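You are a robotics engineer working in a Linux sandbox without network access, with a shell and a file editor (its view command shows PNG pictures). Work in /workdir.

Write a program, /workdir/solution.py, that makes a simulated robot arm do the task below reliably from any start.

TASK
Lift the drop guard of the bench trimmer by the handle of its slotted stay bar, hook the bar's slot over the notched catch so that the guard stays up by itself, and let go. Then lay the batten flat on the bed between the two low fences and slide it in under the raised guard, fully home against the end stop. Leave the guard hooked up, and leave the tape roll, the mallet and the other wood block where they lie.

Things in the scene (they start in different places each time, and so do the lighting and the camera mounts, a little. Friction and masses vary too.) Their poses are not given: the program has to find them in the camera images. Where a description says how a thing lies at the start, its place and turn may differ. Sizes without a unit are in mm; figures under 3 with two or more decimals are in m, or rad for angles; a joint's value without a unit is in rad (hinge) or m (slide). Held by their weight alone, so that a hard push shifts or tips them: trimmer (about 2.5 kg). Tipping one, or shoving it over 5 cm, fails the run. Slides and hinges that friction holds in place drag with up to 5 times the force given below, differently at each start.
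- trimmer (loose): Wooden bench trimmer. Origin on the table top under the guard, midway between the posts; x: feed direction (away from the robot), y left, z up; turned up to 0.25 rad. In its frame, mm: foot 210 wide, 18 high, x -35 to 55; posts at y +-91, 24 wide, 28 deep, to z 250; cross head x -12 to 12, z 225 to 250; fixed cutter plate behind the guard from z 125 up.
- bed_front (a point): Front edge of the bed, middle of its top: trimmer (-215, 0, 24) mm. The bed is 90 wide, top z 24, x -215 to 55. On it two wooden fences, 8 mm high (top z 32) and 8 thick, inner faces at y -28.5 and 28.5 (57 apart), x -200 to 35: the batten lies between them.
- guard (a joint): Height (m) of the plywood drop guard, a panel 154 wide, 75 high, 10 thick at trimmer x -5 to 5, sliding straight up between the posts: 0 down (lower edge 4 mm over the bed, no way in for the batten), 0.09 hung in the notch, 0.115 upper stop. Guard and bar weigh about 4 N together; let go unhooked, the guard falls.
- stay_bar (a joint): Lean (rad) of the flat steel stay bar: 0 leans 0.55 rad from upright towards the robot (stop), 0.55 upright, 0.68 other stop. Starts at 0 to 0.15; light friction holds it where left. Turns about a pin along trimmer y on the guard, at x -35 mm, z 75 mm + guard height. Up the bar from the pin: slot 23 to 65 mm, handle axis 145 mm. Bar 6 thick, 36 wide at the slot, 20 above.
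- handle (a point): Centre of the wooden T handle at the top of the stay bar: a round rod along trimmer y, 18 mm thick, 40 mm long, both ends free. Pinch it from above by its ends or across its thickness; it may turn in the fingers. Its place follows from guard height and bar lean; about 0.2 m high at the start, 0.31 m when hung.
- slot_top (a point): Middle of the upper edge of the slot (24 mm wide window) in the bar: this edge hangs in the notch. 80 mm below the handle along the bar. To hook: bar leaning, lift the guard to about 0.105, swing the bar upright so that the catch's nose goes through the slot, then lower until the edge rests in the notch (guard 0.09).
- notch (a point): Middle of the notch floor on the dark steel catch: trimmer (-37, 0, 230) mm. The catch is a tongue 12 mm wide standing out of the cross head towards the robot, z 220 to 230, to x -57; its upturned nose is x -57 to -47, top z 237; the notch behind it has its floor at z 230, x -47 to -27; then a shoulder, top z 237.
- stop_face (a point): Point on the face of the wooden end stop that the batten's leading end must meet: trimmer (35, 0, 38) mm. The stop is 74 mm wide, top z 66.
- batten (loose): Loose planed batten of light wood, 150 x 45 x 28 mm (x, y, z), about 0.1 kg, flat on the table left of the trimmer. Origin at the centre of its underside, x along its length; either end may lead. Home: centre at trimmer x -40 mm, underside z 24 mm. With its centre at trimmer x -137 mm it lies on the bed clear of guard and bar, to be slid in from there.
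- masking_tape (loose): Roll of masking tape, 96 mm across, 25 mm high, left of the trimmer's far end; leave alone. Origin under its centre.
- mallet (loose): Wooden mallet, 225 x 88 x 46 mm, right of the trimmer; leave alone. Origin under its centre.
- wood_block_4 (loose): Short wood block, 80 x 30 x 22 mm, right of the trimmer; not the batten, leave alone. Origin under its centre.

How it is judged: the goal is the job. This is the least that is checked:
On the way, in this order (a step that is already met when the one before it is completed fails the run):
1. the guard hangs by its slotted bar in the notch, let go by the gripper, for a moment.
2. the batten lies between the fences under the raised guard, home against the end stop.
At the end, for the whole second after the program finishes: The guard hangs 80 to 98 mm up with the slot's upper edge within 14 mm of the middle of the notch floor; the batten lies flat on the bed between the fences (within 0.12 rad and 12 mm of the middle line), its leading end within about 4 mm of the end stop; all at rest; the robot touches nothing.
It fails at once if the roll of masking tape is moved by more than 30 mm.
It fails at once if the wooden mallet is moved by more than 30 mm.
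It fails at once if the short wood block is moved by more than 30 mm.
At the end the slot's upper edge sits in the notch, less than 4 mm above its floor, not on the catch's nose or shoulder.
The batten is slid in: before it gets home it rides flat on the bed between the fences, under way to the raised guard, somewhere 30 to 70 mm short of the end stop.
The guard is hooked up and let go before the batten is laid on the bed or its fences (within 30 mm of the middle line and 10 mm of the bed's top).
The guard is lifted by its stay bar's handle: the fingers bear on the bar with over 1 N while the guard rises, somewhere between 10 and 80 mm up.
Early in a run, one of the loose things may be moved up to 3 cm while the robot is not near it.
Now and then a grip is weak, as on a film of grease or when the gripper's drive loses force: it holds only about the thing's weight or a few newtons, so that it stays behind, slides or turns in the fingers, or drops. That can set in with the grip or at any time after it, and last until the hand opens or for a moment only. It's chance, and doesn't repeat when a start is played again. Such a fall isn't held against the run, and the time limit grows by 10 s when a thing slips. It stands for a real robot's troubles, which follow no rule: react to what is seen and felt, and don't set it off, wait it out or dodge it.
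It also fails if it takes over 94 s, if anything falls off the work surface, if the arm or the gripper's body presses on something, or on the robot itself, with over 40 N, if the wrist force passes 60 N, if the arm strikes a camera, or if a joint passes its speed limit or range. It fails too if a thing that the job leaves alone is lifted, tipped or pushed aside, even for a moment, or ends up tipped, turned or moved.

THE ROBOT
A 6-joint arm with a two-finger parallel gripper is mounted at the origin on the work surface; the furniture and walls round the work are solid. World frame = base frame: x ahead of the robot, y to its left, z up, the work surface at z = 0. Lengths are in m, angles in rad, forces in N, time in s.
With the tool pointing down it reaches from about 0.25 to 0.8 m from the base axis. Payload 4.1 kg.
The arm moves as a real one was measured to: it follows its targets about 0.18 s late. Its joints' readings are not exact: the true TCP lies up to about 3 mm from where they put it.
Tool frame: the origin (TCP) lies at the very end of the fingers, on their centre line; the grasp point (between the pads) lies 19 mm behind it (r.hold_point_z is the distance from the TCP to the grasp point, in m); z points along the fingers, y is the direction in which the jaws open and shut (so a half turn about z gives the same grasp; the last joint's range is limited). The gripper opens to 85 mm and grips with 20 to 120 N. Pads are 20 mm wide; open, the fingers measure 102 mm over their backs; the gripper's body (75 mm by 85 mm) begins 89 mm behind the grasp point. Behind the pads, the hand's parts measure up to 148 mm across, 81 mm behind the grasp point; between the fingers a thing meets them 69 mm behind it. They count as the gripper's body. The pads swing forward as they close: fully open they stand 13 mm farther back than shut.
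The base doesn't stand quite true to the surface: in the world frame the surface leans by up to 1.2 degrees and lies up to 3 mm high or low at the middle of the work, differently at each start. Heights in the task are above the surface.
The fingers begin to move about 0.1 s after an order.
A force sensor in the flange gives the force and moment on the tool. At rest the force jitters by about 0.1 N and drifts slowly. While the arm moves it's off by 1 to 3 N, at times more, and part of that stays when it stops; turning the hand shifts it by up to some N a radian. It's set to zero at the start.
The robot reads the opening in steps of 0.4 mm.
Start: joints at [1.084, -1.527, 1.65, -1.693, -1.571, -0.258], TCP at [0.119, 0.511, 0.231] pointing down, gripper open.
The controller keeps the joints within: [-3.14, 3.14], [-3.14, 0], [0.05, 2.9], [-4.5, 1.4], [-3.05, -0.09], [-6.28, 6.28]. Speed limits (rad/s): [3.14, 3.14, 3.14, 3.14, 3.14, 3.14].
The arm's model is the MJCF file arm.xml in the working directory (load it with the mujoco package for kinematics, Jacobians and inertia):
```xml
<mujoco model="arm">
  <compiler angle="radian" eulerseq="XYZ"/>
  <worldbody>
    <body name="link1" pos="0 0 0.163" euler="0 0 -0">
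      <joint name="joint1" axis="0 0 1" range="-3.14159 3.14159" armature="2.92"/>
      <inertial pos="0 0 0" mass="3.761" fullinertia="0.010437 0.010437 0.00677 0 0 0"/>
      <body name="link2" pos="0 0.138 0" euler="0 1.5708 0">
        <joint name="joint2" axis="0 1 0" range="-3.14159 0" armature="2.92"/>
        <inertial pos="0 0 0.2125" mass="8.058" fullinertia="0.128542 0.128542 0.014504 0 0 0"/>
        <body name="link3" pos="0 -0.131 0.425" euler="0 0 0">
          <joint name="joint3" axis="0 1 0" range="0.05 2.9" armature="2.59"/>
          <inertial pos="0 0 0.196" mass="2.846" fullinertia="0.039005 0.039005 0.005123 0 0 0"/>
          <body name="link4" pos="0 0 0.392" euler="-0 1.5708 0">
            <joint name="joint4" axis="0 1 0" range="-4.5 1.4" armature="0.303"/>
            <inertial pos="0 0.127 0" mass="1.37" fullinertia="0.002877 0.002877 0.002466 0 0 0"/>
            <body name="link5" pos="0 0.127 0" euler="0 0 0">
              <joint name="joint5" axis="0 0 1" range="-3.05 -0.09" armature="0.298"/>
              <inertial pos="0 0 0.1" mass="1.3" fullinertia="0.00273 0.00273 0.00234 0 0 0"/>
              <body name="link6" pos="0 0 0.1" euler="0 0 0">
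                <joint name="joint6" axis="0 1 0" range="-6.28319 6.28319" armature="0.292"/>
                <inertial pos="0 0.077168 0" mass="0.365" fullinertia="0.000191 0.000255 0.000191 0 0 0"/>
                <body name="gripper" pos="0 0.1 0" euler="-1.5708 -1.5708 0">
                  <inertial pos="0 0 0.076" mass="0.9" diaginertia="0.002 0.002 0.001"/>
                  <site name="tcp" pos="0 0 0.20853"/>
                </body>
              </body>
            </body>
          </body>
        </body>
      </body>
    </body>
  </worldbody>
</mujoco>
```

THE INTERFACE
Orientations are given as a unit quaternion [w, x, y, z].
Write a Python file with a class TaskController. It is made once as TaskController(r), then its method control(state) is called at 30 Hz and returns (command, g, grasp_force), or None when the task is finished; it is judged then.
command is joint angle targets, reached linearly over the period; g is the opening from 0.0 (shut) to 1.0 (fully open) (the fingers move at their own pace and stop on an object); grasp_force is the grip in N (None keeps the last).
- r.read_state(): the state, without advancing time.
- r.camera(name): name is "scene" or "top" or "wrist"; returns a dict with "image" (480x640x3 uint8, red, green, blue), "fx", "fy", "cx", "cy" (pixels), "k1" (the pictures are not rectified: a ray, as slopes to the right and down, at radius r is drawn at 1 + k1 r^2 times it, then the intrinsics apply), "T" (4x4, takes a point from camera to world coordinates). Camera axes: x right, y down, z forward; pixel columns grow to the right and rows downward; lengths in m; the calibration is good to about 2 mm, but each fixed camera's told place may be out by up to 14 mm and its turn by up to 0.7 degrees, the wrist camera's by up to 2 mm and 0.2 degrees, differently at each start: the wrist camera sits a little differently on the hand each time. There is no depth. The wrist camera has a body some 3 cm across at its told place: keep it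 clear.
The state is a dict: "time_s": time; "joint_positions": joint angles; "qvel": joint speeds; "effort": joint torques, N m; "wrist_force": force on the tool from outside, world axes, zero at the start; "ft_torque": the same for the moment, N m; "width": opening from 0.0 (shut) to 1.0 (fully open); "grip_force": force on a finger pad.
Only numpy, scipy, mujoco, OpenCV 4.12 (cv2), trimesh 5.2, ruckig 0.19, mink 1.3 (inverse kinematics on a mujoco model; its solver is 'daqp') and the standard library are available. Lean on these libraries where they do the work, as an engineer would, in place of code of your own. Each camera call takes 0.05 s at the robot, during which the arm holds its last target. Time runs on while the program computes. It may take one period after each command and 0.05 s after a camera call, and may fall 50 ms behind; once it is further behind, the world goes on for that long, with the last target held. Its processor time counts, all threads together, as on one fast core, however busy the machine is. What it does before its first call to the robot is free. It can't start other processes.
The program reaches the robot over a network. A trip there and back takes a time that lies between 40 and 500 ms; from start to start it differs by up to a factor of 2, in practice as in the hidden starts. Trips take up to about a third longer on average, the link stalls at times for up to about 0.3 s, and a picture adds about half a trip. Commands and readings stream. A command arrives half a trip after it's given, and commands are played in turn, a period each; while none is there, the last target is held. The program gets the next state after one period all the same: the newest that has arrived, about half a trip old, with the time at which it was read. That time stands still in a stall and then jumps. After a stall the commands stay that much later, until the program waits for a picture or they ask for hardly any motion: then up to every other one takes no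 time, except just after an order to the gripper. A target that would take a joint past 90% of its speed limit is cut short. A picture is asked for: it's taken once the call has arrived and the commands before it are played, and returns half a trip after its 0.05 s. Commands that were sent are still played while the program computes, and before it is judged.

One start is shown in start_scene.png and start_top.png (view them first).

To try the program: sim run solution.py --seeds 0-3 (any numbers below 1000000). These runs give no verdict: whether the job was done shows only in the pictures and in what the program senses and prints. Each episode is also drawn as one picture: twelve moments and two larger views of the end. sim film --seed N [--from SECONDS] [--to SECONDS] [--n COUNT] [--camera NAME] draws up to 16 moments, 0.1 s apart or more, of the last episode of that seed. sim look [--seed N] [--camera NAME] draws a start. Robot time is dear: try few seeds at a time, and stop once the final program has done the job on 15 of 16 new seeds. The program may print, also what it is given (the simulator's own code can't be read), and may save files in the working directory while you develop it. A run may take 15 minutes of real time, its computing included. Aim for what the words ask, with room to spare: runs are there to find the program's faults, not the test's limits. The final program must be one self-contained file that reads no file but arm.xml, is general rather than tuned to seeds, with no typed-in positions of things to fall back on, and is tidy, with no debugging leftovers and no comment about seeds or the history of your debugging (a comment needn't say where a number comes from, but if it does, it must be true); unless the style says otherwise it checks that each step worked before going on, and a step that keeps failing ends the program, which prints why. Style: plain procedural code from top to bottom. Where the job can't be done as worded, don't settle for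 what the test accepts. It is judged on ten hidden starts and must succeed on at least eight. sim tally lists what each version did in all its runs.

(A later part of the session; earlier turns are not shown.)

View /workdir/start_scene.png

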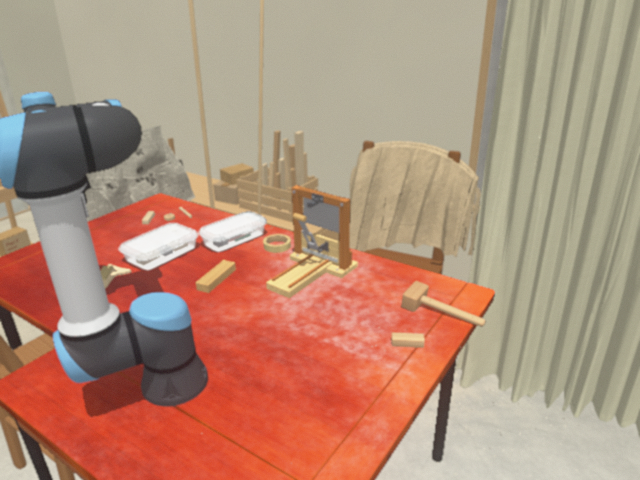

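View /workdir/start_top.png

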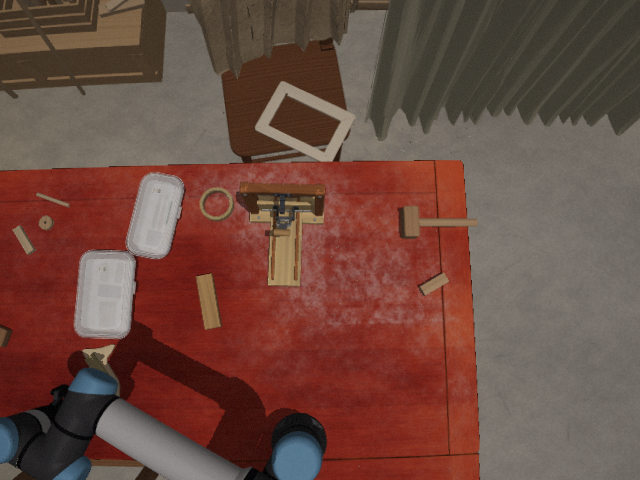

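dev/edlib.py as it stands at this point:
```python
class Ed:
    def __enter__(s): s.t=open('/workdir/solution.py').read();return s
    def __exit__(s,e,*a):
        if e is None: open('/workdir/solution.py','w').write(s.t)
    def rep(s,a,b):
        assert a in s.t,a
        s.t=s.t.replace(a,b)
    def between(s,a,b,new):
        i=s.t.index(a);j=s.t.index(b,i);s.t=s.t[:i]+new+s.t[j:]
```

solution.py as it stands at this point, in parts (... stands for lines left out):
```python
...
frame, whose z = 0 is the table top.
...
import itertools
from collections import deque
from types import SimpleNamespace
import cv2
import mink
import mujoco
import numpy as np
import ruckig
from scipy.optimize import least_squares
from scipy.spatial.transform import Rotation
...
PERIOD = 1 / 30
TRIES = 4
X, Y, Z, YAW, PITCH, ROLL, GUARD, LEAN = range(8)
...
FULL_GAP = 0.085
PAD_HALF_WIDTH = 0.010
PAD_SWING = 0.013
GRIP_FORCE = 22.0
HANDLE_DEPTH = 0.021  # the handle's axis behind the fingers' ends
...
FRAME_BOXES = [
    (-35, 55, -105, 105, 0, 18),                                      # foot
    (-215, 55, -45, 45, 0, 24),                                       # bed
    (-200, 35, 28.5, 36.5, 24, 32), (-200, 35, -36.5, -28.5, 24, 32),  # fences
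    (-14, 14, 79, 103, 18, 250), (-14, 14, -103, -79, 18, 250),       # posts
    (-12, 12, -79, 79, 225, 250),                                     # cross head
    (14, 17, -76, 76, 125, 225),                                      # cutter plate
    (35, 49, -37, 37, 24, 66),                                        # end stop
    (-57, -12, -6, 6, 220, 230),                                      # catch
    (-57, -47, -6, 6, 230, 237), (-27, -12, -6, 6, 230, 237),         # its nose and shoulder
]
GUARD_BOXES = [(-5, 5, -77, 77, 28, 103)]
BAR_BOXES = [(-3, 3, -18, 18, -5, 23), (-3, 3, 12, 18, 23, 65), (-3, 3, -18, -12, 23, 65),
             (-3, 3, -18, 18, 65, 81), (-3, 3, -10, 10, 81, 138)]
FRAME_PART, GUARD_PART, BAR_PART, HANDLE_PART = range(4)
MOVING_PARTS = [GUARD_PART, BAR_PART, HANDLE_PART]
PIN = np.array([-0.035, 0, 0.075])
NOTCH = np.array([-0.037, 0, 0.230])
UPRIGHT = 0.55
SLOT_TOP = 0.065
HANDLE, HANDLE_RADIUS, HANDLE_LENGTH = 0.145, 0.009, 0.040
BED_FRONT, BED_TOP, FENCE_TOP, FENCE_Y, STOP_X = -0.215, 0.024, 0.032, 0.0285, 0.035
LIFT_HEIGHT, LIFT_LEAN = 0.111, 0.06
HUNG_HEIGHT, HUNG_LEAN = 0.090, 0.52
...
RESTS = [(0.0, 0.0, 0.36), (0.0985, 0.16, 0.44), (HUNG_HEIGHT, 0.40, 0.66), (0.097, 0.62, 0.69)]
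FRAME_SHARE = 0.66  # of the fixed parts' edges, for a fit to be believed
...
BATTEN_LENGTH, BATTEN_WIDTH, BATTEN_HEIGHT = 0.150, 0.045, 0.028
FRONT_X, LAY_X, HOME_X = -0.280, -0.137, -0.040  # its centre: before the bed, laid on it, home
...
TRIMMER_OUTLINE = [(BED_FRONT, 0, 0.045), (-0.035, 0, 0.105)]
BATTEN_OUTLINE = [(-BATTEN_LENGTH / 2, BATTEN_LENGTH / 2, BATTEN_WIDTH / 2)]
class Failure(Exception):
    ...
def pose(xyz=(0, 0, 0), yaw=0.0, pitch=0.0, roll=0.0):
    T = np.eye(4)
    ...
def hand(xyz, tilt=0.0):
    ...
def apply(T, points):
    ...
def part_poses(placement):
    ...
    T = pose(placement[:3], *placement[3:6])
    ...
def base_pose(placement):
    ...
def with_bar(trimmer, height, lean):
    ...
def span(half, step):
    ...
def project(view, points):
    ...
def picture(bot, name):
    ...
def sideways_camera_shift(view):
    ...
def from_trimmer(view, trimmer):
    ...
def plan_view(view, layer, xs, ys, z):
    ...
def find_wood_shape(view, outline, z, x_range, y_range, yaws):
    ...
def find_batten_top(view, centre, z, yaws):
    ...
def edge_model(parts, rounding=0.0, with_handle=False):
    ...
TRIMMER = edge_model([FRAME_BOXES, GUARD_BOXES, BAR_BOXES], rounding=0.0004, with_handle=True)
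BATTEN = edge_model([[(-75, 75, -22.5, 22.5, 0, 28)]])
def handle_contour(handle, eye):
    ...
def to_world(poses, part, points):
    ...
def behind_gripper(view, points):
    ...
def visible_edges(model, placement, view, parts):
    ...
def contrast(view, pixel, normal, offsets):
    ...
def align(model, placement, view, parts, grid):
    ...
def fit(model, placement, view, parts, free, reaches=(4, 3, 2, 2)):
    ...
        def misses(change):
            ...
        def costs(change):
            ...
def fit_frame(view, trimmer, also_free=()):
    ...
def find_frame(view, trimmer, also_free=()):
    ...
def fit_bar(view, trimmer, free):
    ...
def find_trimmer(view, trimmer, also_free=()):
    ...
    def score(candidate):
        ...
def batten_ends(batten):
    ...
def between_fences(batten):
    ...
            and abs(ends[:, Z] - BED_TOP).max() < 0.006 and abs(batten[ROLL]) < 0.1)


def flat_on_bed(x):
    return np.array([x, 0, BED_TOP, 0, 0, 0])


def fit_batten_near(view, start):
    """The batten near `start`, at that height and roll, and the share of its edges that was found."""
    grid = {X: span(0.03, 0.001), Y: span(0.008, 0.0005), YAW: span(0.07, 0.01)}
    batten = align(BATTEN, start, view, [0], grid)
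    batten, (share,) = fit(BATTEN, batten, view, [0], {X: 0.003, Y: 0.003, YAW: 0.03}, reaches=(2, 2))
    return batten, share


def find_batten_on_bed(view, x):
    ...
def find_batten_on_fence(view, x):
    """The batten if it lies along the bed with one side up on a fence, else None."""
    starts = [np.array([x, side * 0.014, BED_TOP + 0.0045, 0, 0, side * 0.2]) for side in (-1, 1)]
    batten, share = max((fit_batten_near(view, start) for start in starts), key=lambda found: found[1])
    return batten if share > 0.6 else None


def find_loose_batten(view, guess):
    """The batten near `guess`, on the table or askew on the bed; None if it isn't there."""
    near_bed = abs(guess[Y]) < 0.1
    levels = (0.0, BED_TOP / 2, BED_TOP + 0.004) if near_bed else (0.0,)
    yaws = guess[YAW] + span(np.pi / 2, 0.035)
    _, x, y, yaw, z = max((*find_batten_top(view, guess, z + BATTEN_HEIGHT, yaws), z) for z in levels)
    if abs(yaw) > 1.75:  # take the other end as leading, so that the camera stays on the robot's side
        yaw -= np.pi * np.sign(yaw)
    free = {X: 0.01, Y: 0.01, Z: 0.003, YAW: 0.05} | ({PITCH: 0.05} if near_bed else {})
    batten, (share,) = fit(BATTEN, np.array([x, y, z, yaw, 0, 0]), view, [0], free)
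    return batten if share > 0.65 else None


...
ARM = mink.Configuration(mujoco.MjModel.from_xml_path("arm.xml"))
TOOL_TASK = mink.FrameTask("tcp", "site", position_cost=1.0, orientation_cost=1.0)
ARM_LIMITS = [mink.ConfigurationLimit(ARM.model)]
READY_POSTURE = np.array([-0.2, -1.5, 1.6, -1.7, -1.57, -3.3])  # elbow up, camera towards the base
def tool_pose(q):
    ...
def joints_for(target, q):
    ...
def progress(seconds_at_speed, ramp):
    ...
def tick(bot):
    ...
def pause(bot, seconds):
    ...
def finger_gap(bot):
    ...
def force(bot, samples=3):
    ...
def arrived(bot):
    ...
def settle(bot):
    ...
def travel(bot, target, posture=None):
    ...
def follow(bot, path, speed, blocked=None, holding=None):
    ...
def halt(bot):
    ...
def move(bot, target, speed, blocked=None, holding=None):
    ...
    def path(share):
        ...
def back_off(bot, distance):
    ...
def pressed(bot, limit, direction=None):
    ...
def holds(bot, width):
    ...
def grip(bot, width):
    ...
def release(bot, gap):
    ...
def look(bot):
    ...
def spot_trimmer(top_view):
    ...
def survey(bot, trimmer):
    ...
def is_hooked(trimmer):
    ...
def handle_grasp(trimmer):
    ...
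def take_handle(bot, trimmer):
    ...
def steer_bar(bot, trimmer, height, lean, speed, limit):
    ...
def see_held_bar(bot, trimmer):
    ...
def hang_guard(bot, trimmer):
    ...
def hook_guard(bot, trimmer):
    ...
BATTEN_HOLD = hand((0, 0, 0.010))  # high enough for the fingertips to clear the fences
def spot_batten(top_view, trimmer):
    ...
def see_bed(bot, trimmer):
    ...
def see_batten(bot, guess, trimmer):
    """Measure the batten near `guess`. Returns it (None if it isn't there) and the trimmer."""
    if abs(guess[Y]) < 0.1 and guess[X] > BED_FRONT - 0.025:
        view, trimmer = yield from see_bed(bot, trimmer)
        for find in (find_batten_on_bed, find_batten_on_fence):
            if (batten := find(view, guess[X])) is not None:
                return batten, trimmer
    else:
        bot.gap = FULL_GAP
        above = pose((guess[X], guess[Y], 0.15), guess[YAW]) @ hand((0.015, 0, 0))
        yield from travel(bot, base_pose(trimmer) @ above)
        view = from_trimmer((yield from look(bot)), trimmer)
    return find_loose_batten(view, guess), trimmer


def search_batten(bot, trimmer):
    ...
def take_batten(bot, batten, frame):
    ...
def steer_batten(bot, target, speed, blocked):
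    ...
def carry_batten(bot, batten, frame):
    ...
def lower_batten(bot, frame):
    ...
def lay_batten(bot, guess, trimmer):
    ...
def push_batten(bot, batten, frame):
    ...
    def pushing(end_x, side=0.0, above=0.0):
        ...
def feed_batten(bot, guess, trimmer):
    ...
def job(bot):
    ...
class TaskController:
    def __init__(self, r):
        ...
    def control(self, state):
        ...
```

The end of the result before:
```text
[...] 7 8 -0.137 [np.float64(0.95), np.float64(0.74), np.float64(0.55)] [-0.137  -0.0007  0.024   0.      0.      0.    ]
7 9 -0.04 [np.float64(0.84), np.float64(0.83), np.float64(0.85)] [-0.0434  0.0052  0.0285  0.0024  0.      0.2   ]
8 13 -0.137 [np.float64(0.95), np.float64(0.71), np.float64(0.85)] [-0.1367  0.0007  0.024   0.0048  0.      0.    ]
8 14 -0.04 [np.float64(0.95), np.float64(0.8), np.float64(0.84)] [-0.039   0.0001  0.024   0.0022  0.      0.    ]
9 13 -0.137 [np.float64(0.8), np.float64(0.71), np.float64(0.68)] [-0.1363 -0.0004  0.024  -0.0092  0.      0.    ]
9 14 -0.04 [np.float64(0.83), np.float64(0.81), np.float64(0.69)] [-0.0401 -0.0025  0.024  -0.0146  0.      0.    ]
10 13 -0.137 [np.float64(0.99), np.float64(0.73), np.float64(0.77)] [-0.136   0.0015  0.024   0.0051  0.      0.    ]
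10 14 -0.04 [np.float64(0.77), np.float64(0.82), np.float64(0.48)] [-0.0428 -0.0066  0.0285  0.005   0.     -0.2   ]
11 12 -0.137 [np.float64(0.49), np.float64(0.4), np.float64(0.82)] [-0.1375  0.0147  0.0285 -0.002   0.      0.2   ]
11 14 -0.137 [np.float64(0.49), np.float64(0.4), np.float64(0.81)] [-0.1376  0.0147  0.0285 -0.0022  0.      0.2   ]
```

```bash
cd /workdir/dev; python - <<'E'
from edlib import *
with Ed() as e:
    e.between("def fit_batten_near","def find_loose_batten",'''def find_batten_on_bed(view, x, or_on_fence=False):
    """The batten with its centre near x, flat between the fences or with one side up on a fence."""
    grid = {X: span(0.03, 0.001), Y: span(0.007, 0.0005), YAW: span(0.07, 0.01)}
    best, best_share = None, 0.68
    for side in (0, -1, 1) if or_on_fence else (0,):
        start = flat_on_bed(x) + [0, 0.014 * side, 0.0045 * abs(side), 0, 0, 0.2 * side]
        batten, (share,) = fit(BATTEN, align(BATTEN, start, view, [0], grid), view, [0],
                               {X: 0.003, Y: 0.003, YAW: 0.03}, reaches=(2, 2))
        possible = side * batten[Y] > FENCE_Y - BATTEN_WIDTH / 2 if side else between_fences(batten)
        if possible and share > best_share:
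            best, best_share = batten, share
    return best


''')
    e.rep('''        for find in (find_batten_on_bed, find_batten_on_fence):
            if (batten := find(view, guess[X])) is not None:
                return batten, trimmer
''','''        batten = find_batten_on_bed(view, guess[X], or_on_fence=True)
        if batten is not None:
            return batten, trimmer
''')
E
cd ..; echo '{"offset":-0.009,"faults":[{"step":"steer_bar","n":2,"after":1.35,"ticks":45,"gap":0.046}]}' > dev/cfg.json; sim run dev/wrap.py --seeds 24 | grep -v " fit \[0\] \[ 0\.[56]"
echo '{"faults":[{"step":"steer_batten","n":4,"after":1.3,"ticks":20,"gap":0.052}]}' > dev/cfg.json; sim run dev/wrap.py --seeds 27 | grep -v " fit \[0\] \[ 0\.[56]"; cat solution.py
```

```text
seed 24: ran (80.38 s, 2.7 s of it while the program computed)
  peaks (forces smoothed over 0.04 s; joint_speed as a share of its limit): {'wrist_N': 21.92, 'joint_speed': 0.66}
  printed:
       v2 fit [1, 2, 3] [ 0.6787 -0.166  -0.003  -0.0047 -0.0125  0.0179 -0.0004  0.1033] [0.94 1.   0.91]
       v3 fit [1, 2, 3] [ 0.6786 -0.1651 -0.003  -0.0055 -0.0125  0.0179  0.001   0.1002] [0.96 0.94 0.93]
    7.2-7.9 grip -> True
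    7.9-10.3 steer_bar -> True
       v4 fit [1, 2, 3] [ 0.6786 -0.1651 -0.003  -0.0055 -0.0125  0.0179  0.1106  0.06  ] [0.9  0.86 0.99]
    10.3-10.8 see_held_bar -> [ 0.6786 -0.1651 -0.003  -0.0055 -0.0125  0.0179  0.111   0.06  ]
    12.2 INJECT {'step': 'steer_bar', 'n': 2, 'after': 1.35, 'ticks': 45, 'gap': 0.046}
    10.8-12.4 steer_bar -> False
    12.4-12.9 see_held_bar -> None
    the handle has slipped out of the fingers
       v6 fit [1, 2, 3] [ 0.6788 -0.1657 -0.0027 -0.0046 -0.0135  0.0175  0.1003  0.3015] [0.78 0.93 0.99]
    the guard isn't hooked: height 0.100 m, lean 0.30 rad
       v7 fit [1, 2, 3] [ 0.679  -0.1654 -0.0027 -0.0041 -0.0135  0.0175  0.0997  0.3051] [0.98 0.9  0.97]
    20.6-21.1 grip -> True
    21.1-22.2 steer_bar -> True
       v8 fit [1, 2, 3] [ 0.679  -0.1654 -0.0027 -0.0041 -0.0135  0.0175  0.1109  0.3051] [0.98 0.87 0.93]
    22.2-22.7 see_held_bar -> [ 0.679  -0.1654 -0.0027 -0.0041 -0.0135  0.0175  0.111   0.3051]
    22.7-24.5 steer_bar -> True
       v9 fit [1, 2, 3] [ 0.679  -0.1654 -0.0027 -0.0041 -0.0135  0.0175  0.1101  0.52  ] [0.95 0.82 0.95]
    24.5-25.0 see_held_bar -> [ 0.679  -0.1654 -0.0027 -0.0041 -0.0135  0.0175  0.111   0.52  ]
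    25.0-26.9 steer_bar -> True
       v10 fit [1, 2, 3] [ 0.6787 -0.1654 -0.0028 -0.0047 -0.0108  0.0183  0.091   0.5119] [0.88 0.84 1.  ]
    0.0-30.0 hook_guard -> [ 0.6787 -0.1654 -0.0028 -0.0047 -0.0108  0.0183  0.091   0.5119]
       v11 fit [0] [-0.1607  0.3077 -0.0001 -0.8483  0.      0.    ] [1.]
    35.6-36.2 grip -> True
    32.4-36.2 take_batten -> True
    36.2-43.3 carry_batten -> True
    43.7-46.2 lower_batten -> False
    the batten was missed, slipped or met something: looking for it again
       v12 fit [0] [-0.1535 -0.0062  0.024  -0.002   0.      0.    ] [0.76]
       v12 fit [0] [-0.1358 -0.0113  0.0285  0.0004  0.     -0.2   ] [0.94]
       v12 fit [0] [-0.1546  0.0073  0.0285 -0.0037  0.      0.2   ] [0.38]
    53.8-54.4 grip -> True
    48.9-54.4 take_batten -> True
    54.4-56.2 carry_batten -> True
    56.2-61.4 lower_batten -> True
       v13 fit [0] [-0.1371 -0.0015  0.024  -0.0203  0.      0.    ] [0.9]
    63.9-75.7 push_batten -> True
       v14 fit [0] [-0.0391 -0.0008  0.024  -0.0009  0.      0.    ] [0.84]
       v15 fit [1, 2, 3] [ 0.679  -0.1656 -0.0026 -0.0044 -0.0116  0.0177  0.0908  0.5155] [0.77 0.82 1.  ]
    done: the guard is hooked up and the batten is home
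    saved 12
seed 24 drawn, picture: /workdir/pics/film_16_24.png
1 run
seed 27: ran (54.83 s, 2.33 s of it while the program computed)
  peaks (forces smoothed over 0.04 s; joint_speed as a share of its limit): {'wrist_N': 11.58, 'joint_speed': 0.7}
  printed:
       v2 fit [1, 2, 3] [ 0.6788 -0.0874  0.0009 -0.0951 -0.0121  0.0167  0.0004  0.0985] [0.89 0.96 1.  ]
       v3 fit [1, 2, 3] [ 0.692  -0.1037  0.0009 -0.095  -0.0121  0.0167  0.001   0.1018] [0.92 0.81 0.97]
       v4 fit [1, 2, 3] [ 0.6922 -0.1037  0.0009 -0.0953 -0.0121  0.0167  0.0008  0.1003] [0.91 0.88 0.94]
    8.7-9.3 grip -> True
    9.3-11.8 steer_bar -> True
       v5 fit [1, 2, 3] [ 0.6922 -0.1036  0.0009 -0.0953 -0.0121  0.0167  0.1108  0.06  ] [0.88 0.79 0.96]
    11.8-12.2 see_held_bar -> [ 0.6922 -0.1037  0.0009 -0.0953 -0.0121  0.0167  0.111   0.06  ]
    12.2-15.3 steer_bar -> True
       v6 fit [1, 2, 3] [ 0.6922 -0.1037  0.0009 -0.0953 -0.0121  0.0167  0.1103  0.52  ] [0.97 0.76 0.95]
    15.3-15.7 see_held_bar -> [ 0.6922 -0.1037  0.0009 -0.0953 -0.0121  0.0167  0.111   0.52  ]
    15.7-17.8 steer_bar -> True
       v7 fit [1, 2, 3] [ 0.6924 -0.1032  0.     -0.0942 -0.0089  0.0186  0.0909  0.518 ] [0.73 0.82 1.  ]
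    0.0-21.0 hook_guard -> [ 0.6924 -0.1032  0.     -0.0942 -0.0089  0.0186  0.0909  0.518 ]
       v8 fit [0] [-0.3318  0.4234 -0.0013 -0.1642  0.      0.    ] [1.]
    27.0-27.6 grip -> True
    23.7-27.6 take_batten -> True
    34.0 INJECT {'step': 'steer_batten', 'n': 4, 'after': 1.3, 'ticks': 20, 'gap': 0.052}
    27.6-34.5 carry_batten -> False
    the batten was missed, slipped or met something: looking for it again
       v9 fit [0] [-0.186  -0.0047  0.024   0.0171  0.      0.    ] [1.]
       v9 fit [0] [-0.1865 -0.0092  0.0285  0.0227  0.     -0.2   ] [0.63]
       v9 fit [0] [-0.1871  0.0218  0.0285  0.0454  0.      0.2   ] [0.39]
    37.3-50.1 push_batten -> True
       v10 fit [0] [-0.0405 -0.0013  0.024   0.0127  0.      0.    ] [0.81]
       v11 fit [1, 2, 3] [ 0.6927 -0.1035  0.0005 -0.0957 -0.0105  0.0177  0.0909  0.5169] [0.74 0.83 1.  ]
    done: the guard is hooked up and the batten is home
    saved 13
seed 27 drawn, picture: /workdir/pics/film_17_27.png
1 run
"""Hook up the bench trimmer's drop guard, then slide the batten home under it.

Things are found roughly by colour in the top camera and exactly by fitting their edges in the
wrist camera. The steps are generators that yield one command per control period; job(), at the
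bottom, lists them in order.

A thing's placement is the vector (x, y, z, yaw, pitch, roll). The trimmer's is in the world frame
and goes on with the guard's height and the stay bar's lean. The batten's is in the trimmer's
frame, whose z = 0 is the table top.
"""
import itertools
from collections import deque
from types import SimpleNamespace

import cv2
import mink
import mujoco
import numpy as np
import ruckig
from scipy.optimize import least_squares
from scipy.spatial.transform import Rotation

cv2.setNumThreads(1)

PERIOD = 1 / 30
TRIES = 4
X, Y, Z, YAW, PITCH, ROLL, GUARD, LEAN = range(8)

# Gripper
FULL_GAP = 0.085
PAD_HALF_WIDTH = 0.010
PAD_SWING = 0.013
GRIP_FORCE = 22.0
HANDLE_DEPTH = 0.021  # the handle's axis behind the fingers' ends

# Trimmer, in its own frame; boxes are (x0, x1, y0, y1, z0, z1) in mm
FRAME_BOXES = [
    (-35, 55, -105, 105, 0, 18),                                      # foot
    (-215, 55, -45, 45, 0, 24),                                       # bed
    (-200, 35, 28.5, 36.5, 24, 32), (-200, 35, -36.5, -28.5, 24, 32),  # fences
    (-14, 14, 79, 103, 18, 250), (-14, 14, -103, -79, 18, 250),       # posts
    (-12, 12, -79, 79, 225, 250),                                     # cross head
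    (14, 17, -76, 76, 125, 225),                                      # cutter plate
    (35, 49, -37, 37, 24, 66),                                        # end stop
    (-57, -12, -6, 6, 220, 230),                                      # catch
    (-57, -47, -6, 6, 230, 237), (-27, -12, -6, 6, 230, 237),         # its nose and shoulder
]
GUARD_BOXES = [(-5, 5, -77, 77, 28, 103)]
BAR_BOXES = [(-3, 3, -18, 18, -5, 23), (-3, 3, 12, 18, 23, 65), (-3, 3, -18, -12, 23, 65),
             (-3, 3, -18, 18, 65, 81), (-3, 3, -10, 10, 81, 138)]
FRAME_PART, GUARD_PART, BAR_PART, HANDLE_PART = range(4)
MOVING_PARTS = [GUARD_PART, BAR_PART, HANDLE_PART]
PIN = np.array([-0.035, 0, 0.075])
NOTCH = np.array([-0.037, 0, 0.230])
UPRIGHT = 0.55
SLOT_TOP = 0.065
HANDLE, HANDLE_RADIUS, HANDLE_LENGTH = 0.145, 0.009, 0.040
BED_FRONT, BED_TOP, FENCE_TOP, FENCE_Y, STOP_X = -0.215, 0.024, 0.032, 0.0285, 0.035
LIFT_HEIGHT, LIFT_LEAN = 0.111, 0.06
HUNG_HEIGHT, HUNG_LEAN = 0.090, 0.52
# Ways the guard can rest, as (height, least lean, most lean): down; on the nose, notch, shoulder
RESTS = [(0.0, 0.0, 0.36), (0.0985, 0.16, 0.44), (HUNG_HEIGHT, 0.40, 0.66), (0.097, 0.62, 0.69)]
FRAME_SHARE = 0.66  # of the fixed parts' edges, for a fit to be believed

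# Batten
BATTEN_LENGTH, BATTEN_WIDTH, BATTEN_HEIGHT = 0.150, 0.045, 0.028
FRONT_X, LAY_X, HOME_X = -0.280, -0.137, -0.040  # its centre: before the bed, laid on it, home

# Outlines seen from above, as rectangles (x0, x1, half width)
TRIMMER_OUTLINE = [(BED_FRONT, 0, 0.045), (-0.035, 0, 0.105)]
BATTEN_OUTLINE = [(-BATTEN_LENGTH / 2, BATTEN_LENGTH / 2, BATTEN_WIDTH / 2)]


class Failure(Exception):
    """The job can't go on."""


# ---------------------------------------------------------------- geometry

def pose(xyz=(0, 0, 0), yaw=0.0, pitch=0.0, roll=0.0):
    T = np.eye(4)
    T[:3, :3] = Rotation.from_euler("ZYX", [yaw, pitch, roll]).as_matrix()
    T[:3, 3] = xyz
    return T


def hand(xyz, tilt=0.0):
    """Tool pointing down and by `tilt` towards +x, jaws along y, camera on the -x side."""
    return pose(xyz, pitch=np.pi - tilt)


def apply(T, points):
    return np.asarray(points) @ T[:3, :3].T + T[:3, 3]


def part_poses(placement):
    """Poses of a thing's parts: the batten, or the trimmer's frame, guard, bar and handle."""
    T = pose(placement[:3], *placement[3:6])
    if len(placement) == 6:
        return T[None]
    guard = T @ pose((0, 0, placement[GUARD]))
    bar = guard @ pose(PIN, pitch=placement[LEAN] - UPRIGHT)
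    return np.array([T, guard, bar, bar @ pose((0, 0, HANDLE))])


def base_pose(placement):
    return part_poses(placement)[0]


def with_bar(trimmer, height, lean):
    return np.r_[trimmer[:6], height, lean]


def span(half, step):
    return np.arange(-half, half + step / 2, step)


# ---------------------------------------------------------------- vision: coarse search

def project(view, points):
    local = (points - view["T"][:3, 3]) @ view["T"][:3, :3]
    slope = local[..., :2] / local[..., 2:]
    slope = slope * (1 + view["k1"] * (slope ** 2).sum(-1, keepdims=True))
    return slope * [view["fx"], view["fy"]] + [view["cx"], view["cy"]]


def picture(bot, name):
    """A camera's picture, with maps of shading and hue ("tones") and of wood colour."""
    view = dict(bot.robot.camera(name))
    smooth = cv2.GaussianBlur(view["image"].astype(np.float32), (0, 0), 0.7)
    r, g, b = cv2.split(smooth + 4)
    view["wood"] = np.clip((g / r - 0.5) / 0.15, 0, 1) * np.clip((0.88 - b / g) / 0.1, 0, 1)
    r, g, b = cv2.split(np.sqrt(smooth + 10))
    view["tones"] = cv2.merge([(r + g + b) / 3, 2 * (r - g), 2 * (g - b)])
    view["tool"], view["gap"] = tool_pose(bot.q), max(bot.gap, finger_gap(bot))
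    if name == "wrist":
        view["T"] = pose(bot.camera_shift * view["tool"][:3, Y]) @ view["T"]
    return view


def sideways_camera_shift(view):
    """The shift of the wrist camera along the jaws that centres the open fingers' black pads."""
    offsets = span(0.005, 0.0001)
    middle = 0.0
    for side in (-1, 1):
        tip = np.meshgrid(span(0.005, 0.001), side * (FULL_GAP / 2 + offsets), [-PAD_SWING], indexing="ij")
        pixels = project(view, apply(view["tool"], np.stack(tip, -1)[:, :, 0])).astype(np.float32)
        shade = cv2.remap(view["tones"], pixels, None, cv2.INTER_LINEAR)[..., 0].mean(0)
        darkening = np.log(shade[:-10] / shade[10:])
        middle += side * offsets[5 + darkening.argmax()] / 2
    return -middle


def from_trimmer(view, trimmer):
    """The same picture, with camera and tool placed in the trimmer's frame."""
    return view | {key: np.linalg.inv(base_pose(trimmer)) @ view[key] for key in ("T", "tool")}


def plan_view(view, layer, xs, ys, z):
    """A map of the picture, redrawn on a level grid at height z; rows run along x."""
    points = np.stack(np.meshgrid(xs, ys, [z], indexing="ij"), -1)[:, :, 0]
    return cv2.remap(view[layer], project(view, points).astype(np.float32), None, cv2.INTER_LINEAR)


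def find_wood_shape(view, outline, z, x_range, y_range, yaws):
    """Best (score, x, y, yaw) for a patch of wood of this outline with bare table round it."""
    cell = 0.003
    half = int(np.abs(outline).max() / cell) + 14
    xs, ys = (np.arange(lo - half * cell, hi + half * cell, cell) for lo, hi in (x_range, y_range))
    plan = plan_view(view, "wood", xs, ys, z)
    a, b = np.mgrid[-half:half + 1, -half:half + 1] * cell
    found = []
    for yaw in yaws:
        x, y = a * np.cos(yaw) + b * np.sin(yaw), b * np.cos(yaw) - a * np.sin(yaw)
        outside = np.min([np.max([x0 - x, x - x1, abs(y) - w], 0) for x0, x1, w in outline], 0)
        body, rim = outside < 0, (outside > cell) & (outside < 7 * cell)
        template = (body / body.sum() - rim / rim.sum()).astype(np.float32)
        score = cv2.matchTemplate(plan, template, cv2.TM_CCORR)
        i, j = np.unravel_index(score.argmax(), score.shape)
        found.append((score[i, j], xs[i + half], ys[j + half], yaw))
    return max(found)


def find_batten_top(view, centre, z, yaws):
    """Best (score, x, y, yaw) for the four edges of the batten's top, near `centre` at height z."""
    cell, half = 0.0015, 110
    offsets = np.arange(-half, half + 1) * cell
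    plan = np.dstack([plan_view(view, layer, centre[0] + offsets, centre[1] + offsets, z)
                      for layer in ("tones", "wood")])
    length, width = round(BATTEN_LENGTH / cell), round(BATTEN_WIDTH / cell)
    found = []
    for yaw in yaws:
        turn = cv2.getRotationMatrix2D((half, half), np.degrees(yaw), 1)
        turned = cv2.warpAffine(plan, turn, plan.shape[:2], flags=cv2.WARP_INVERSE_MAP + cv2.INTER_LINEAR)
        score = cv2.blur(turned[..., 3], (width, length))
        for axis, size, stroke in ((0, length, (width - 5, 1)), (1, width, (1, length - 9))):
            step = np.gradient(cv2.blur(turned[..., :3], stroke), axis=axis)
            edge = np.tanh(2 * np.linalg.norm(step, axis=-1))
            score = score * np.sqrt(np.roll(edge, size // 2, axis) * np.roll(edge, -size // 2, axis))
        inner = score[length // 2:-length // 2, length // 2:-length // 2]
        i, j = np.array(np.unravel_index(inner.argmax(), inner.shape)) + length // 2
        dy, dx = (turn @ [j, i, 1] - half) * cell
        found.append((inner.max(), centre[0] + dx, centre[1] + dy, yaw))
    return max(found)


# ---------------------------------------------------------------- vision: edge fitting

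def edge_model(parts, rounding=0.0, with_handle=False):
    """Solids for ray casting, and points on their edges: rows of (part, point, along, inset).

    The inset allows for rounded outer edges, which lie `rounding` inside the box when seen aslant.
    """
    spec, edges = mujoco.MjSpec(), []
    for part, boxes in enumerate(parts):
        body = spec.worldbody.add_body(mocap=True)
        boxes = np.reshape(boxes, (-1, 3, 2)) / 1000
        for box in boxes:
            centre, half = box.mean(1), np.ptp(box, axis=1) / 2
            body.add_geom(type=mujoco.mjtGeom.mjGEOM_BOX, pos=centre, size=half)
            for axis, a, b in itertools.product(range(3), (-1, 1), (-1, 1)):
                outward, along = np.roll([0, a, b], axis), np.eye(3)[axis]
                quadrants = 1e-4 * np.roll([[0, 1, 1], [0, 1, -1], [0, -1, 1], [0, -1, -1]], axis, 1)
                for u in np.linspace(-1, 1, int(half[axis] / 0.003) + 2)[1:-1]:
                    point = centre + half * (outward + u * along)
< truncated lines 305-630 >
...5)


def pressed(bot, limit, direction=None):
    """A test for the wrist force (along `direction`, if given) changing by `limit` from now."""
    rest = force(bot, 6)
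    if direction is None:
        return lambda: np.linalg.norm(force(bot) - rest) > limit
    return lambda: (force(bot) - rest) @ direction > limit


def holds(bot, width):
    return abs(finger_gap(bot) - width) < 0.004


def grip(bot, width):
    """Close the fingers; True if they have stopped on something this wide."""
    bot.gap = 0.0
    for _ in range(round(2.5 / PERIOD)):
        yield from tick(bot)
        if bot.state["grip_force"] > GRIP_FORCE / 2 or finger_gap(bot) < width - 0.01:
            break
    yield from pause(bot, 0.3)
    return holds(bot, width)


def release(bot, gap):
    bot.gap = gap
    for _ in range(round(2.0 / PERIOD)):
        yield from tick(bot)
        if finger_gap(bot) > gap - 0.004:
            break


def look(bot):
    yield from pause(bot, 0.45)
    return picture(bot, "wrist")


# ---------------------------------------------------------------- the guard

def spot_trimmer(top_view):
    """Rough placement of the trimmer, anywhere ahead of the robot."""
    score, x, y, yaw = find_wood_shape(top_view, TRIMMER_OUTLINE, BED_TOP,
                                       (0.35, 0.85), (-0.4, 0.4), span(0.3, 0.05))
    if score < 0.4:
        raise Failure("the top camera doesn't show the trimmer")
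    return np.array([x, y, 0, yaw, 0, 0, 0, 0])


def survey(bot, trimmer):
    """Measure the trimmer, guard and bar from a place that has all of it in sight."""
    bot.gap = FULL_GAP
    for x, tilt in ((-0.168, 0.52), (-0.15, 0.42), (-0.19, 0.58)):
        yield from travel(bot, base_pose(trimmer) @ hand((x, 0, 0.355), tilt), READY_POSTURE)
        view = yield from look(bot)
        around = [(value - 0.07, value + 0.07) for value in trimmer[:2]]
        trimmer = trimmer.copy()
        trimmer[[X, Y, YAW]] = find_wood_shape(view, TRIMMER_OUTLINE, trimmer[Z] + BED_TOP, *around,
                                               trimmer[YAW] + span(0.14, 0.02))[1:]
        seen = find_trimmer(view, trimmer, also_free=(Z, PITCH, ROLL))
        if seen is not None:
            return seen
    raise Failure("the wrist camera can't make out the trimmer and its stay bar")


def is_hooked(trimmer):
    frame, _, bar, _ = part_poses(trimmer)
    miss = apply(np.linalg.inv(frame) @ bar, [0, 0, SLOT_TOP]) - NOTCH
    return abs(miss[X]) < 0.010 and abs(miss[Z]) < 0.0035


def handle_grasp(trimmer):
    """Tool in line with the bar, the handle's ends between the pads."""
    return part_poses(trimmer)[HANDLE_PART] @ hand((0, 0, -HANDLE_DEPTH))


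def take_handle(bot, trimmer):
    """Grip the handle once it's seen from close by to be in line. Returns the trimmer, or None."""
    for _ in range(TRIES):
        yield from move(bot, handle_grasp(trimmer) @ pose((0, 0, -0.055)), 0.2)
        view = yield from look(bot)
        before, trimmer = trimmer, find_trimmer(view, trimmer)
        if trimmer is None:
            print("the handle isn't where it was seen before")
            return None
        if np.linalg.norm(handle_grasp(trimmer)[:3, 3] - handle_grasp(before)[:3, 3]) < 0.005:
            bot.gap = HANDLE_LENGTH + 0.024
            reached = yield from move(bot, handle_grasp(trimmer), 0.06, pressed(bot, 8))
            if reached and (yield from grip(bot, HANDLE_LENGTH)):
                return trimmer
            break
    print("the fingers didn't get hold of the handle")
    return None


def steer_bar(bot, trimmer, height, lean, speed, limit):
    """Take the held bar from where `trimmer` has it to this height and lean; False if held up."""
    hold = np.linalg.inv(part_poses(trimmer)[BAR_PART]) @ tool_pose(bot.q)
    change = with_bar(trimmer, height, lean) - trimmer
    return (yield from follow(bot, lambda share: part_poses(trimmer + share * change)[BAR_PART] @ hold,
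                              speed, pressed(bot, limit), holding=HANDLE_LENGTH))


def see_held_bar(bot, trimmer):
    """Guard and bar as the hand's place has them, less any slip seen; None if the handle is gone."""
    view = yield from look(bot)
    if not holds(bot, HANDLE_LENGTH):
        return None
    x, _, z = apply(np.linalg.inv(base_pose(trimmer)) @ view["tool"], [0, 0, -HANDLE_DEPTH]) - PIN
    angle = np.arcsin(x / HANDLE)
    held = with_bar(trimmer, z - HANDLE * np.cos(angle), UPRIGHT + angle)
    seen = align(TRIMMER, held, view, [BAR_PART, HANDLE_PART], {GUARD: np.arange(-0.022, 0.004, 0.0005)})
    seen = fit_bar(view, seen, {Y: 0.002, GUARD: 0.003})
    return held if seen is not None and seen[GUARD] > held[GUARD] - 0.003 else seen


def hang_guard(bot, trimmer):
    """With the handle in hand: lift, swing the slot over the catch, lower into the notch."""
    lean = LIFT_LEAN if trimmer[GUARD] < HUNG_HEIGHT / 2 else trimmer[LEAN]
    yield from steer_bar(bot, trimmer, LIFT_HEIGHT, lean, 0.06, limit=18)
    seen = yield from see_held_bar(bot, trimmer)
    if seen is not None and seen[GUARD] > LIFT_HEIGHT - 0.003:
        yield from steer_bar(bot, seen, LIFT_HEIGHT, HUNG_LEAN, 0.035, limit=9)
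        seen = yield from see_held_bar(bot, trimmer)
    if seen is None:
        print("the handle has slipped out of the fingers")
    elif abs(seen[LEAN] - HUNG_LEAN) < 0.08:
        yield from steer_bar(bot, seen, HUNG_HEIGHT + 0.0015, HUNG_LEAN, 0.015, limit=9)
    elif seen[LEAN] < 0.35:
        print("the bar has slipped or stuck: setting the guard down for a new grip")
        clear = with_bar(seen, min(seen[GUARD] + 0.004, LIFT_HEIGHT), LIFT_LEAN)
        if (yield from steer_bar(bot, seen, clear[GUARD], LIFT_LEAN, 0.035, limit=9)):
            yield from steer_bar(bot, clear, 0.005, LIFT_LEAN, 0.06, limit=15)


def hook_guard(bot, trimmer):
    """Returns the trimmer's placement once the guard is seen hanging by itself."""
    trimmer = yield from survey(bot, trimmer)
    for _ in range(TRIES):
        held = yield from take_handle(bot, trimmer)
        if held is not None:
            yield from hang_guard(bot, held)
        yield from release(bot, HANDLE_LENGTH + 0.024)
        yield from back_off(bot, 0.055)
        trimmer = yield from survey(bot, trimmer)
        if is_hooked(trimmer):
            return trimmer
        print(f"the guard isn't hooked: height {trimmer[GUARD]:.3f} m, lean {trimmer[LEAN]:.2f} rad")
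    raise Failure("the guard won't stay hooked up")


# ---------------------------------------------------------------- the batten

BATTEN_HOLD = hand((0, 0, 0.010))  # high enough for the fingertips to clear the fences


def spot_batten(top_view, trimmer):
    """Rough placement of the batten on the table, left of or before the trimmer; None if not seen."""
    score, x, y, yaw = find_wood_shape(from_trimmer(top_view, trimmer), BATTEN_OUTLINE, BATTEN_HEIGHT,
                                       (-0.5, 0.1), (-0.1, 0.6), span(1.55, 0.1))
    return np.array([x, y, 0, yaw, 0, 0]) if score > 0.7 else None


def see_bed(bot, trimmer):
    """Look along the bed. Returns the view, in the trimmer's frame, and the trimmer measured anew."""
    bot.gap = FULL_GAP
    yield from travel(bot, base_pose(trimmer) @ hand((-0.17, 0, 0.17), 0.3))
    view = yield from look(bot)
    seen, share = find_frame(view, trimmer)
    if share > FRAME_SHARE:
        trimmer = seen
    return from_trimmer(view, trimmer), trimmer


def see_batten(bot, guess, trimmer):
    """Measure the batten near `guess`. Returns it (None if it isn't there) and the trimmer."""
    if abs(guess[Y]) < 0.1 and guess[X] > BED_FRONT - 0.025:
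        view, trimmer = yield from see_bed(bot, trimmer)
        batten = find_batten_on_bed(view, guess[X], or_on_fence=True)
        if batten is not None:
            return batten, trimmer
    else:
        bot.gap = FULL_GAP
        above = pose((guess[X], guess[Y], 0.15), guess[YAW]) @ hand((0.015, 0, 0))
        yield from travel(bot, base_pose(trimmer) @ above)
        view = from_trimmer((yield from look(bot)), trimmer)
    return find_loose_batten(view, guess), trimmer


def search_batten(bot, trimmer):
    """Ask the top camera, from out of its way; failing that, look on the bed."""
    before, aside = (base_pose(trimmer) @ hand((-0.23, y, 0.28)) for y in (0, -0.25))
    yield from travel(bot, before)
    yield from travel(bot, aside)
    yield from pause(bot, 0.3)
    guess = spot_batten(picture(bot, "top"), trimmer)
    yield from travel(bot, before)
    batten, trimmer = yield from see_batten(bot, flat_on_bed(LAY_X) if guess is None else guess, trimmer)
    if batten is None:
        raise Failure("the batten can't be found lying flat")
    return batten, trimmer


def take_batten(bot, batten, frame):
    """Grip the batten across its middle; True if it's held."""
    grasp = base_pose(batten) @ BATTEN_HOLD
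    over_bed = abs(batten[Y]) < 0.1 and batten[X] > BED_FRONT - 0.02
    if over_bed:
        grasp[Z, 3] = max(grasp[Z, 3], FENCE_TOP + 0.002)
    bot.gap = BATTEN_WIDTH + 0.020
    yield from move(bot, frame @ pose((0, 0, 0.035)) @ grasp, 0.2)
    yield from settle(bot)
    reached = yield from move(bot, frame @ grasp, 0.015 if over_bed else 0.05, pressed(bot, 6))
    return reached and (yield from grip(bot, BATTEN_WIDTH))


def steer_batten(bot, target, speed, blocked):
    """Move the held batten to a pose; False if it's lost or blocked() on the way."""
    return (yield from move(bot, target @ BATTEN_HOLD, speed, blocked, holding=BATTEN_WIDTH))


def carry_batten(bot, batten, frame):
    """Bring the held batten over the bed from the front, where a fall leaves it flat; True if there."""
    x, y, z = batten[:3]
    height = max(BED_TOP + 0.018, z + 0.014)
    route = [(pose((x, y, height), batten[YAW]), 0.1, 15)]  # pose, speed, force limit
    if abs(y) > 0.07:
        route += [(pose((FRONT_X, side, height)), 0.2, 15) for side in (np.clip(y, -0.12, 0.12), 0)]
    route += [(pose((LAY_X, 0, height)), 0.08, 7)]
    for waypoint, speed, limit in route:
        if not (yield from steer_batten(bot, frame @ waypoint, speed, pressed(bot, limit))):
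            return False
    return True


def lower_batten(bot, frame):
    """Lower the held batten; True if it's felt to touch at the height of the bed."""
    yield from pause(bot, 0.2)
    touched = pressed(bot, 2.5, frame[:3, Z])
    above, below = (frame @ pose((LAY_X, 0, BED_TOP + dz)) for dz in (0.003, -0.003))
    if not (yield from steer_batten(bot, above, 0.007, touched)):
        return False
    return not (yield from steer_batten(bot, below, 0.002, touched)) and holds(bot, BATTEN_WIDTH)


def lay_batten(bot, guess, trimmer):
    """Returns the placements of batten and trimmer once the batten lies between the fences."""
    for attempt in range(TRIES + 1):
        batten = None
        if guess is not None:
            batten, trimmer = yield from see_batten(bot, guess, trimmer)
        if batten is None:
            batten, trimmer = yield from search_batten(bot, trimmer)
        if between_fences(batten):
            return batten, trimmer
        if attempt == TRIES:
            raise Failure("the batten won't lie between the fences")

        frame = base_pose(trimmer)
        laid = ((yield from take_batten(bot, batten, frame))
                and (yield from carry_batten(bot, batten, frame))
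                and (yield from lower_batten(bot, frame)))
        left = np.linalg.inv(frame) @ tool_pose(bot.state["joint_positions"]) @ np.linalg.inv(BATTEN_HOLD)
        guess = np.r_[left[:3, 3], np.arctan2(left[Y, X], left[X, X]), 0, 0]
        yield from release(bot, BATTEN_WIDTH + 0.020)
        yield from back_off(bot, 0.05)
        if laid:  # touch has shown that it's on the bed; sight adds just where, if the light allows
            view, trimmer = yield from see_bed(bot, trimmer)
            batten = find_batten_on_bed(view, LAY_X)
            return (flat_on_bed(LAY_X) if batten is None else batten), trimmer
        print("the batten was missed, slipped or met something: looking for it again")


def push_batten(bot, batten, frame):
    """Push the batten's trailing end with the fingertips; True if the end stop is felt."""
    def pushing(end_x, side=0.0, above=0.0):
        return frame @ hand((end_x - PAD_HALF_WIDTH, side, BED_TOP + 0.012 + above), tilt=0.2)

    x, y, _ = batten_ends(batten)[0]
    start, home = min(x, LAY_X - BATTEN_LENGTH / 2) - 0.015, STOP_X - BATTEN_LENGTH
    bot.gap = 0.012
    yield from move(bot, pushing(start, y, above=0.04), 0.2)
    yield from settle(bot)
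    felt = False
    if ((yield from move(bot, pushing(start, y), 0.05, pressed(bot, 8)))
            and (yield from move(bot, pushing(home - 0.006), 0.04, pressed(bot, 8)))):
        yield from pause(bot, 0.2)
        felt = not (yield from move(bot, pushing(home + 0.004), 0.0025, pressed(bot, 3, -frame[:3, X])))
    yield from move(bot, pose(-0.015 * frame[:3, X]) @ tool_pose(bot.q), 0.06)
    yield from back_off(bot, 0.05)
    return felt


def feed_batten(bot, guess, trimmer):
    """Lay the batten on the bed and slide it in. Returns the trimmer once the batten is home."""
    for _ in range(TRIES):
        batten, trimmer = yield from lay_batten(bot, guess, trimmer)
        felt = yield from push_batten(bot, batten, base_pose(trimmer))
        view, trimmer = yield from see_bed(bot, trimmer)
        batten = find_batten_on_bed(view, HOME_X)
        if batten is None:
            home = felt
        else:
            home = STOP_X - batten_ends(batten)[1, X] < (0.004 if felt else 0.0015)
        if home:
            return trimmer
        print("after the push the batten isn't against the end stop")
        guess = flat_on_bed(HOME_X) if batten is None else batten
    raise Failure("the batten won't go home")


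# ---------------------------------------------------------------- the job

def job(bot):
    bot.camera_shift = sideways_camera_shift(picture(bot, "wrist"))
    top_view = picture(bot, "top")
    trimmer = yield from hook_guard(bot, spot_trimmer(top_view))
    trimmer = yield from feed_batten(bot, spot_batten(top_view, trimmer), trimmer)
    trimmer = yield from survey(bot, trimmer)
    if not is_hooked(trimmer):
        raise Failure("the guard has come off its catch")
    print("done: the guard is hooked up and the batten is home")


class TaskController:
    def __init__(self, r):
        self.bot = SimpleNamespace(robot=r, state=None, q=None, gap=FULL_GAP, camera_shift=0.0,
                                   forces=deque(maxlen=6))
        self.steps = job(self.bot)

    def control(self, state):
        self.bot.state = state
        self.bot.forces.append(state["wrist_force"])
        if self.bot.q is None:
            self.bot.q = np.array(state["joint_positions"])
        try:
            return next(self.steps, None)
        except Failure as why:
            print(f"giving up: {why}")
            return None
```

```bash
cd /workdir/dev; rm -f cfg.json; python - <<'E'
from edlib import *
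with Ed() as e:
    e.between("def see_batten","def search_batten",'''def see_batten(bot, guess, trimmer):
    """Measure the batten near `guess`. Returns it (None if it isn't there) and the trimmer."""
    x, y = guess[:2]
    if abs(y) < 0.1 and x > BED_FRONT:
        view, trimmer = yield from see_bed(bot, trimmer)
        batten = find_batten_on_bed(view, x, or_on_fence=True)
        if batten is not None:
            return batten, trimmer
        x = min(x, LAY_X)
    bot.gap = FULL_GAP
    yield from travel(bot, base_pose(trimmer) @ pose((x, y, 0.15), guess[YAW]) @ hand((0.015, 0, 0)))
    view = yield from look(bot)
    return find_loose_batten(from_trimmer(view, trimmer), guess), trimmer


''')
    e.rep('''    if over_bed:
        grasp''','''    if over_bed and batten[X] > LAY_X + 0.025:
        raise Failure("the batten lies askew too far under the guard to be gripped")
    if over_bed:
        grasp''')
    e.between("def feed_batten","# ---------------------------------------------------------------- the job",'''def feed_batten(bot, guess, trimmer):
    """Lay the batten on the bed and slide it in. Returns the trimmer once the batten is home.

    Wood on wood can be hard to see, so touch decides if sight fails or if the stop is felt twice.
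    """
    batten, felt_before = None, False
    for _ in range(TRIES):
        if batten is None:
            batten, trimmer = yield from lay_batten(bot, guess, trimmer)
        felt = yield from push_batten(bot, batten, base_pose(trimmer))
        view, trimmer = yield from see_bed(bot, trimmer)
        batten = find_batten_on_bed(view, HOME_X)
        seen_home = batten is not None and STOP_X - batten_ends(batten)[1, X] < 0.002
        if seen_home or (felt and (batten is None or felt_before)):
            return trimmer
        print("after the push the batten isn't against the end stop")
        guess, felt_before = None, felt
    raise Failure("the batten won't go home")


''')
    e.rep('''            bot.gap = HANDLE_LENGTH + 0.024
            reached = yield from move(bot, handle_grasp(trimmer), 0.06,''','''            reached = yield from move(bot, handle_grasp(trimmer), 0.05,''')
    e.rep('''        left = np.linalg.inv(frame) @ tool_pose(bot.state["joint_positions"]) @ np.linalg.inv(BATTEN_HOLD)
''','''        left = np.linalg.inv(BATTEN_HOLD @ np.linalg.inv(tool_pose(bot.state["joint_positions"])) @ frame)
''') if False else None
    e.rep('''    (-35, 55, -105, 105, 0, 18),                                      # foot
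    (-215, 55, -45, 45, 0, 24),                                       # bed
    (-200, 35, 28.5, 36.5, 24, 32), (-200, 35, -36.5, -28.5, 24, 32),  # fences
    (-14, 14, 79, 103, 18, 250), (-14, 14, -103, -79, 18, 250),       # posts
    (-12, 12, -79, 79, 225, 250),                                     # cross head
    (14, 17, -76, 76, 125, 225),                                      # cutter plate
    (35, 49, -37, 37, 24, 66),                                        # end stop
    (-57, -12, -6, 6, 220, 230),                                      # catch
    (-57, -47, -6, 6, 230, 237), (-27, -12, -6, 6, 230, 237),         # its nose and shoulder
''','''    (-35, 55, -105, 105, 0, 18),                                       # foot
    (-215, 55, -45, 45, 0, 24),                                        # bed
    (-200, 35, 28.5, 36.5, 24, 32), (-200, 35, -36.5, -28.5, 24, 32),  # fences
    (-14, 14, 79, 103, 18, 250), (-14, 14, -103, -79, 18, 250),        # posts
    (-12, 12, -79, 79, 225, 250),                                      # cross head
    (14, 17, -76, 76, 125, 225),                                       # cutter plate
    (35, 49, -37, 37, 24, 66),                                         # end stop
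    (-57, -12, -6, 6, 220, 230),                                       # catch
    (-57, -47, -6, 6, 230, 237), (-27, -12, -6, 6, 230, 237),          # its nose and shoulder
''')
E
cd ..; python -m pyflakes solution.py 2>/dev/null; awk 'length>110' solution.py; sim run solution.py --seeds 1001-1004;  sim run solution.py --seeds 1005-1008
```

```text
seed 1001: ran (56.68 s, 1.61 s of it while the program computed)
  peaks (forces smoothed over 0.04 s; joint_speed as a share of its limit): {'wrist_N': 8.0, 'joint_speed': 0.69}
  printed:
    done: the guard is hooked up and the batten is home
seed 1002: ran (56.33 s, 1.68 s of it while the program computed)
  peaks (forces smoothed over 0.04 s; joint_speed as a share of its limit): {'wrist_N': 28.49, 'joint_speed': 0.66}
  printed:
    the batten was missed, slipped or met something: looking for it again
    done: the guard is hooked up and the batten is home
seed 1003: ran (56.98 s, 1.84 s of it while the program computed)
  peaks (forces smoothed over 0.04 s; joint_speed as a share of its limit): {'wrist_N': 10.29, 'joint_speed': 0.7}
  printed:
    done: the guard is hooked up and the batten is home
seed 1004: ran (55.41 s, 1.83 s of it while the program computed)
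  peaks (forces smoothed over 0.04 s; joint_speed as a share of its limit): {'wrist_N': 10.14, 'joint_speed': 0.69}
  printed:
    done: the guard is hooked up and the batten is home
seed 1001 drawn, picture: /workdir/pics/film_21_1001.png
seed 1002 drawn, picture: /workdir/pics/film_21_1002.png
seed 1003 drawn, picture: /workdir/pics/film_21_1003.png
seed 1004 drawn, picture: /workdir/pics/film_21_1004.png
4 run
seed 1005: ran (56.59 s, 1.65 s of it while the program computed)
  peaks (forces smoothed over 0.04 s; joint_speed as a share of its limit): {'wrist_N': 11.25, 'joint_speed': 0.69}
  printed:
    done: the guard is hooked up and the batten is home
seed 1006: ran (64.33 s, 1.97 s of it while the program computed)
  peaks (forces smoothed over 0.04 s; joint_speed as a share of its limit): {'wrist_N': 10.94, 'joint_speed': 0.68}
  printed:
    the batten was missed, slipped or met something: looking for it again
    done: the guard is hooked up and the batten is home
seed 1007: ran (55.61 s, 1.67 s of it while the program computed)
  peaks (forces smoothed over 0.04 s; joint_speed as a share of its limit): {'wrist_N': 11.76, 'joint_speed': 0.66}
  printed:
    done: the guard is hooked up and the batten is home
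seed 1008: ran (53.43 s, 1.83 s of it while the program computed)
  peaks (forces smoothed over 0.04 s; joint_speed as a share of its limit): {'wrist_N': 20.92, 'joint_speed': 0.7}
  printed:
    the batten was missed, slipped or met something: looking for it again
    done: the guard is hooked up and the batten is home
seed 1005 drawn, picture: /workdir/pics/film_25_1005.png
seed 1006 drawn, picture: /workdir/pics/film_25_1006.png
seed 1007 drawn, picture: /workdir/pics/film_25_1007.png
seed 1008 drawn, picture: /workdir/pics/film_25_1008.png
4 run
```

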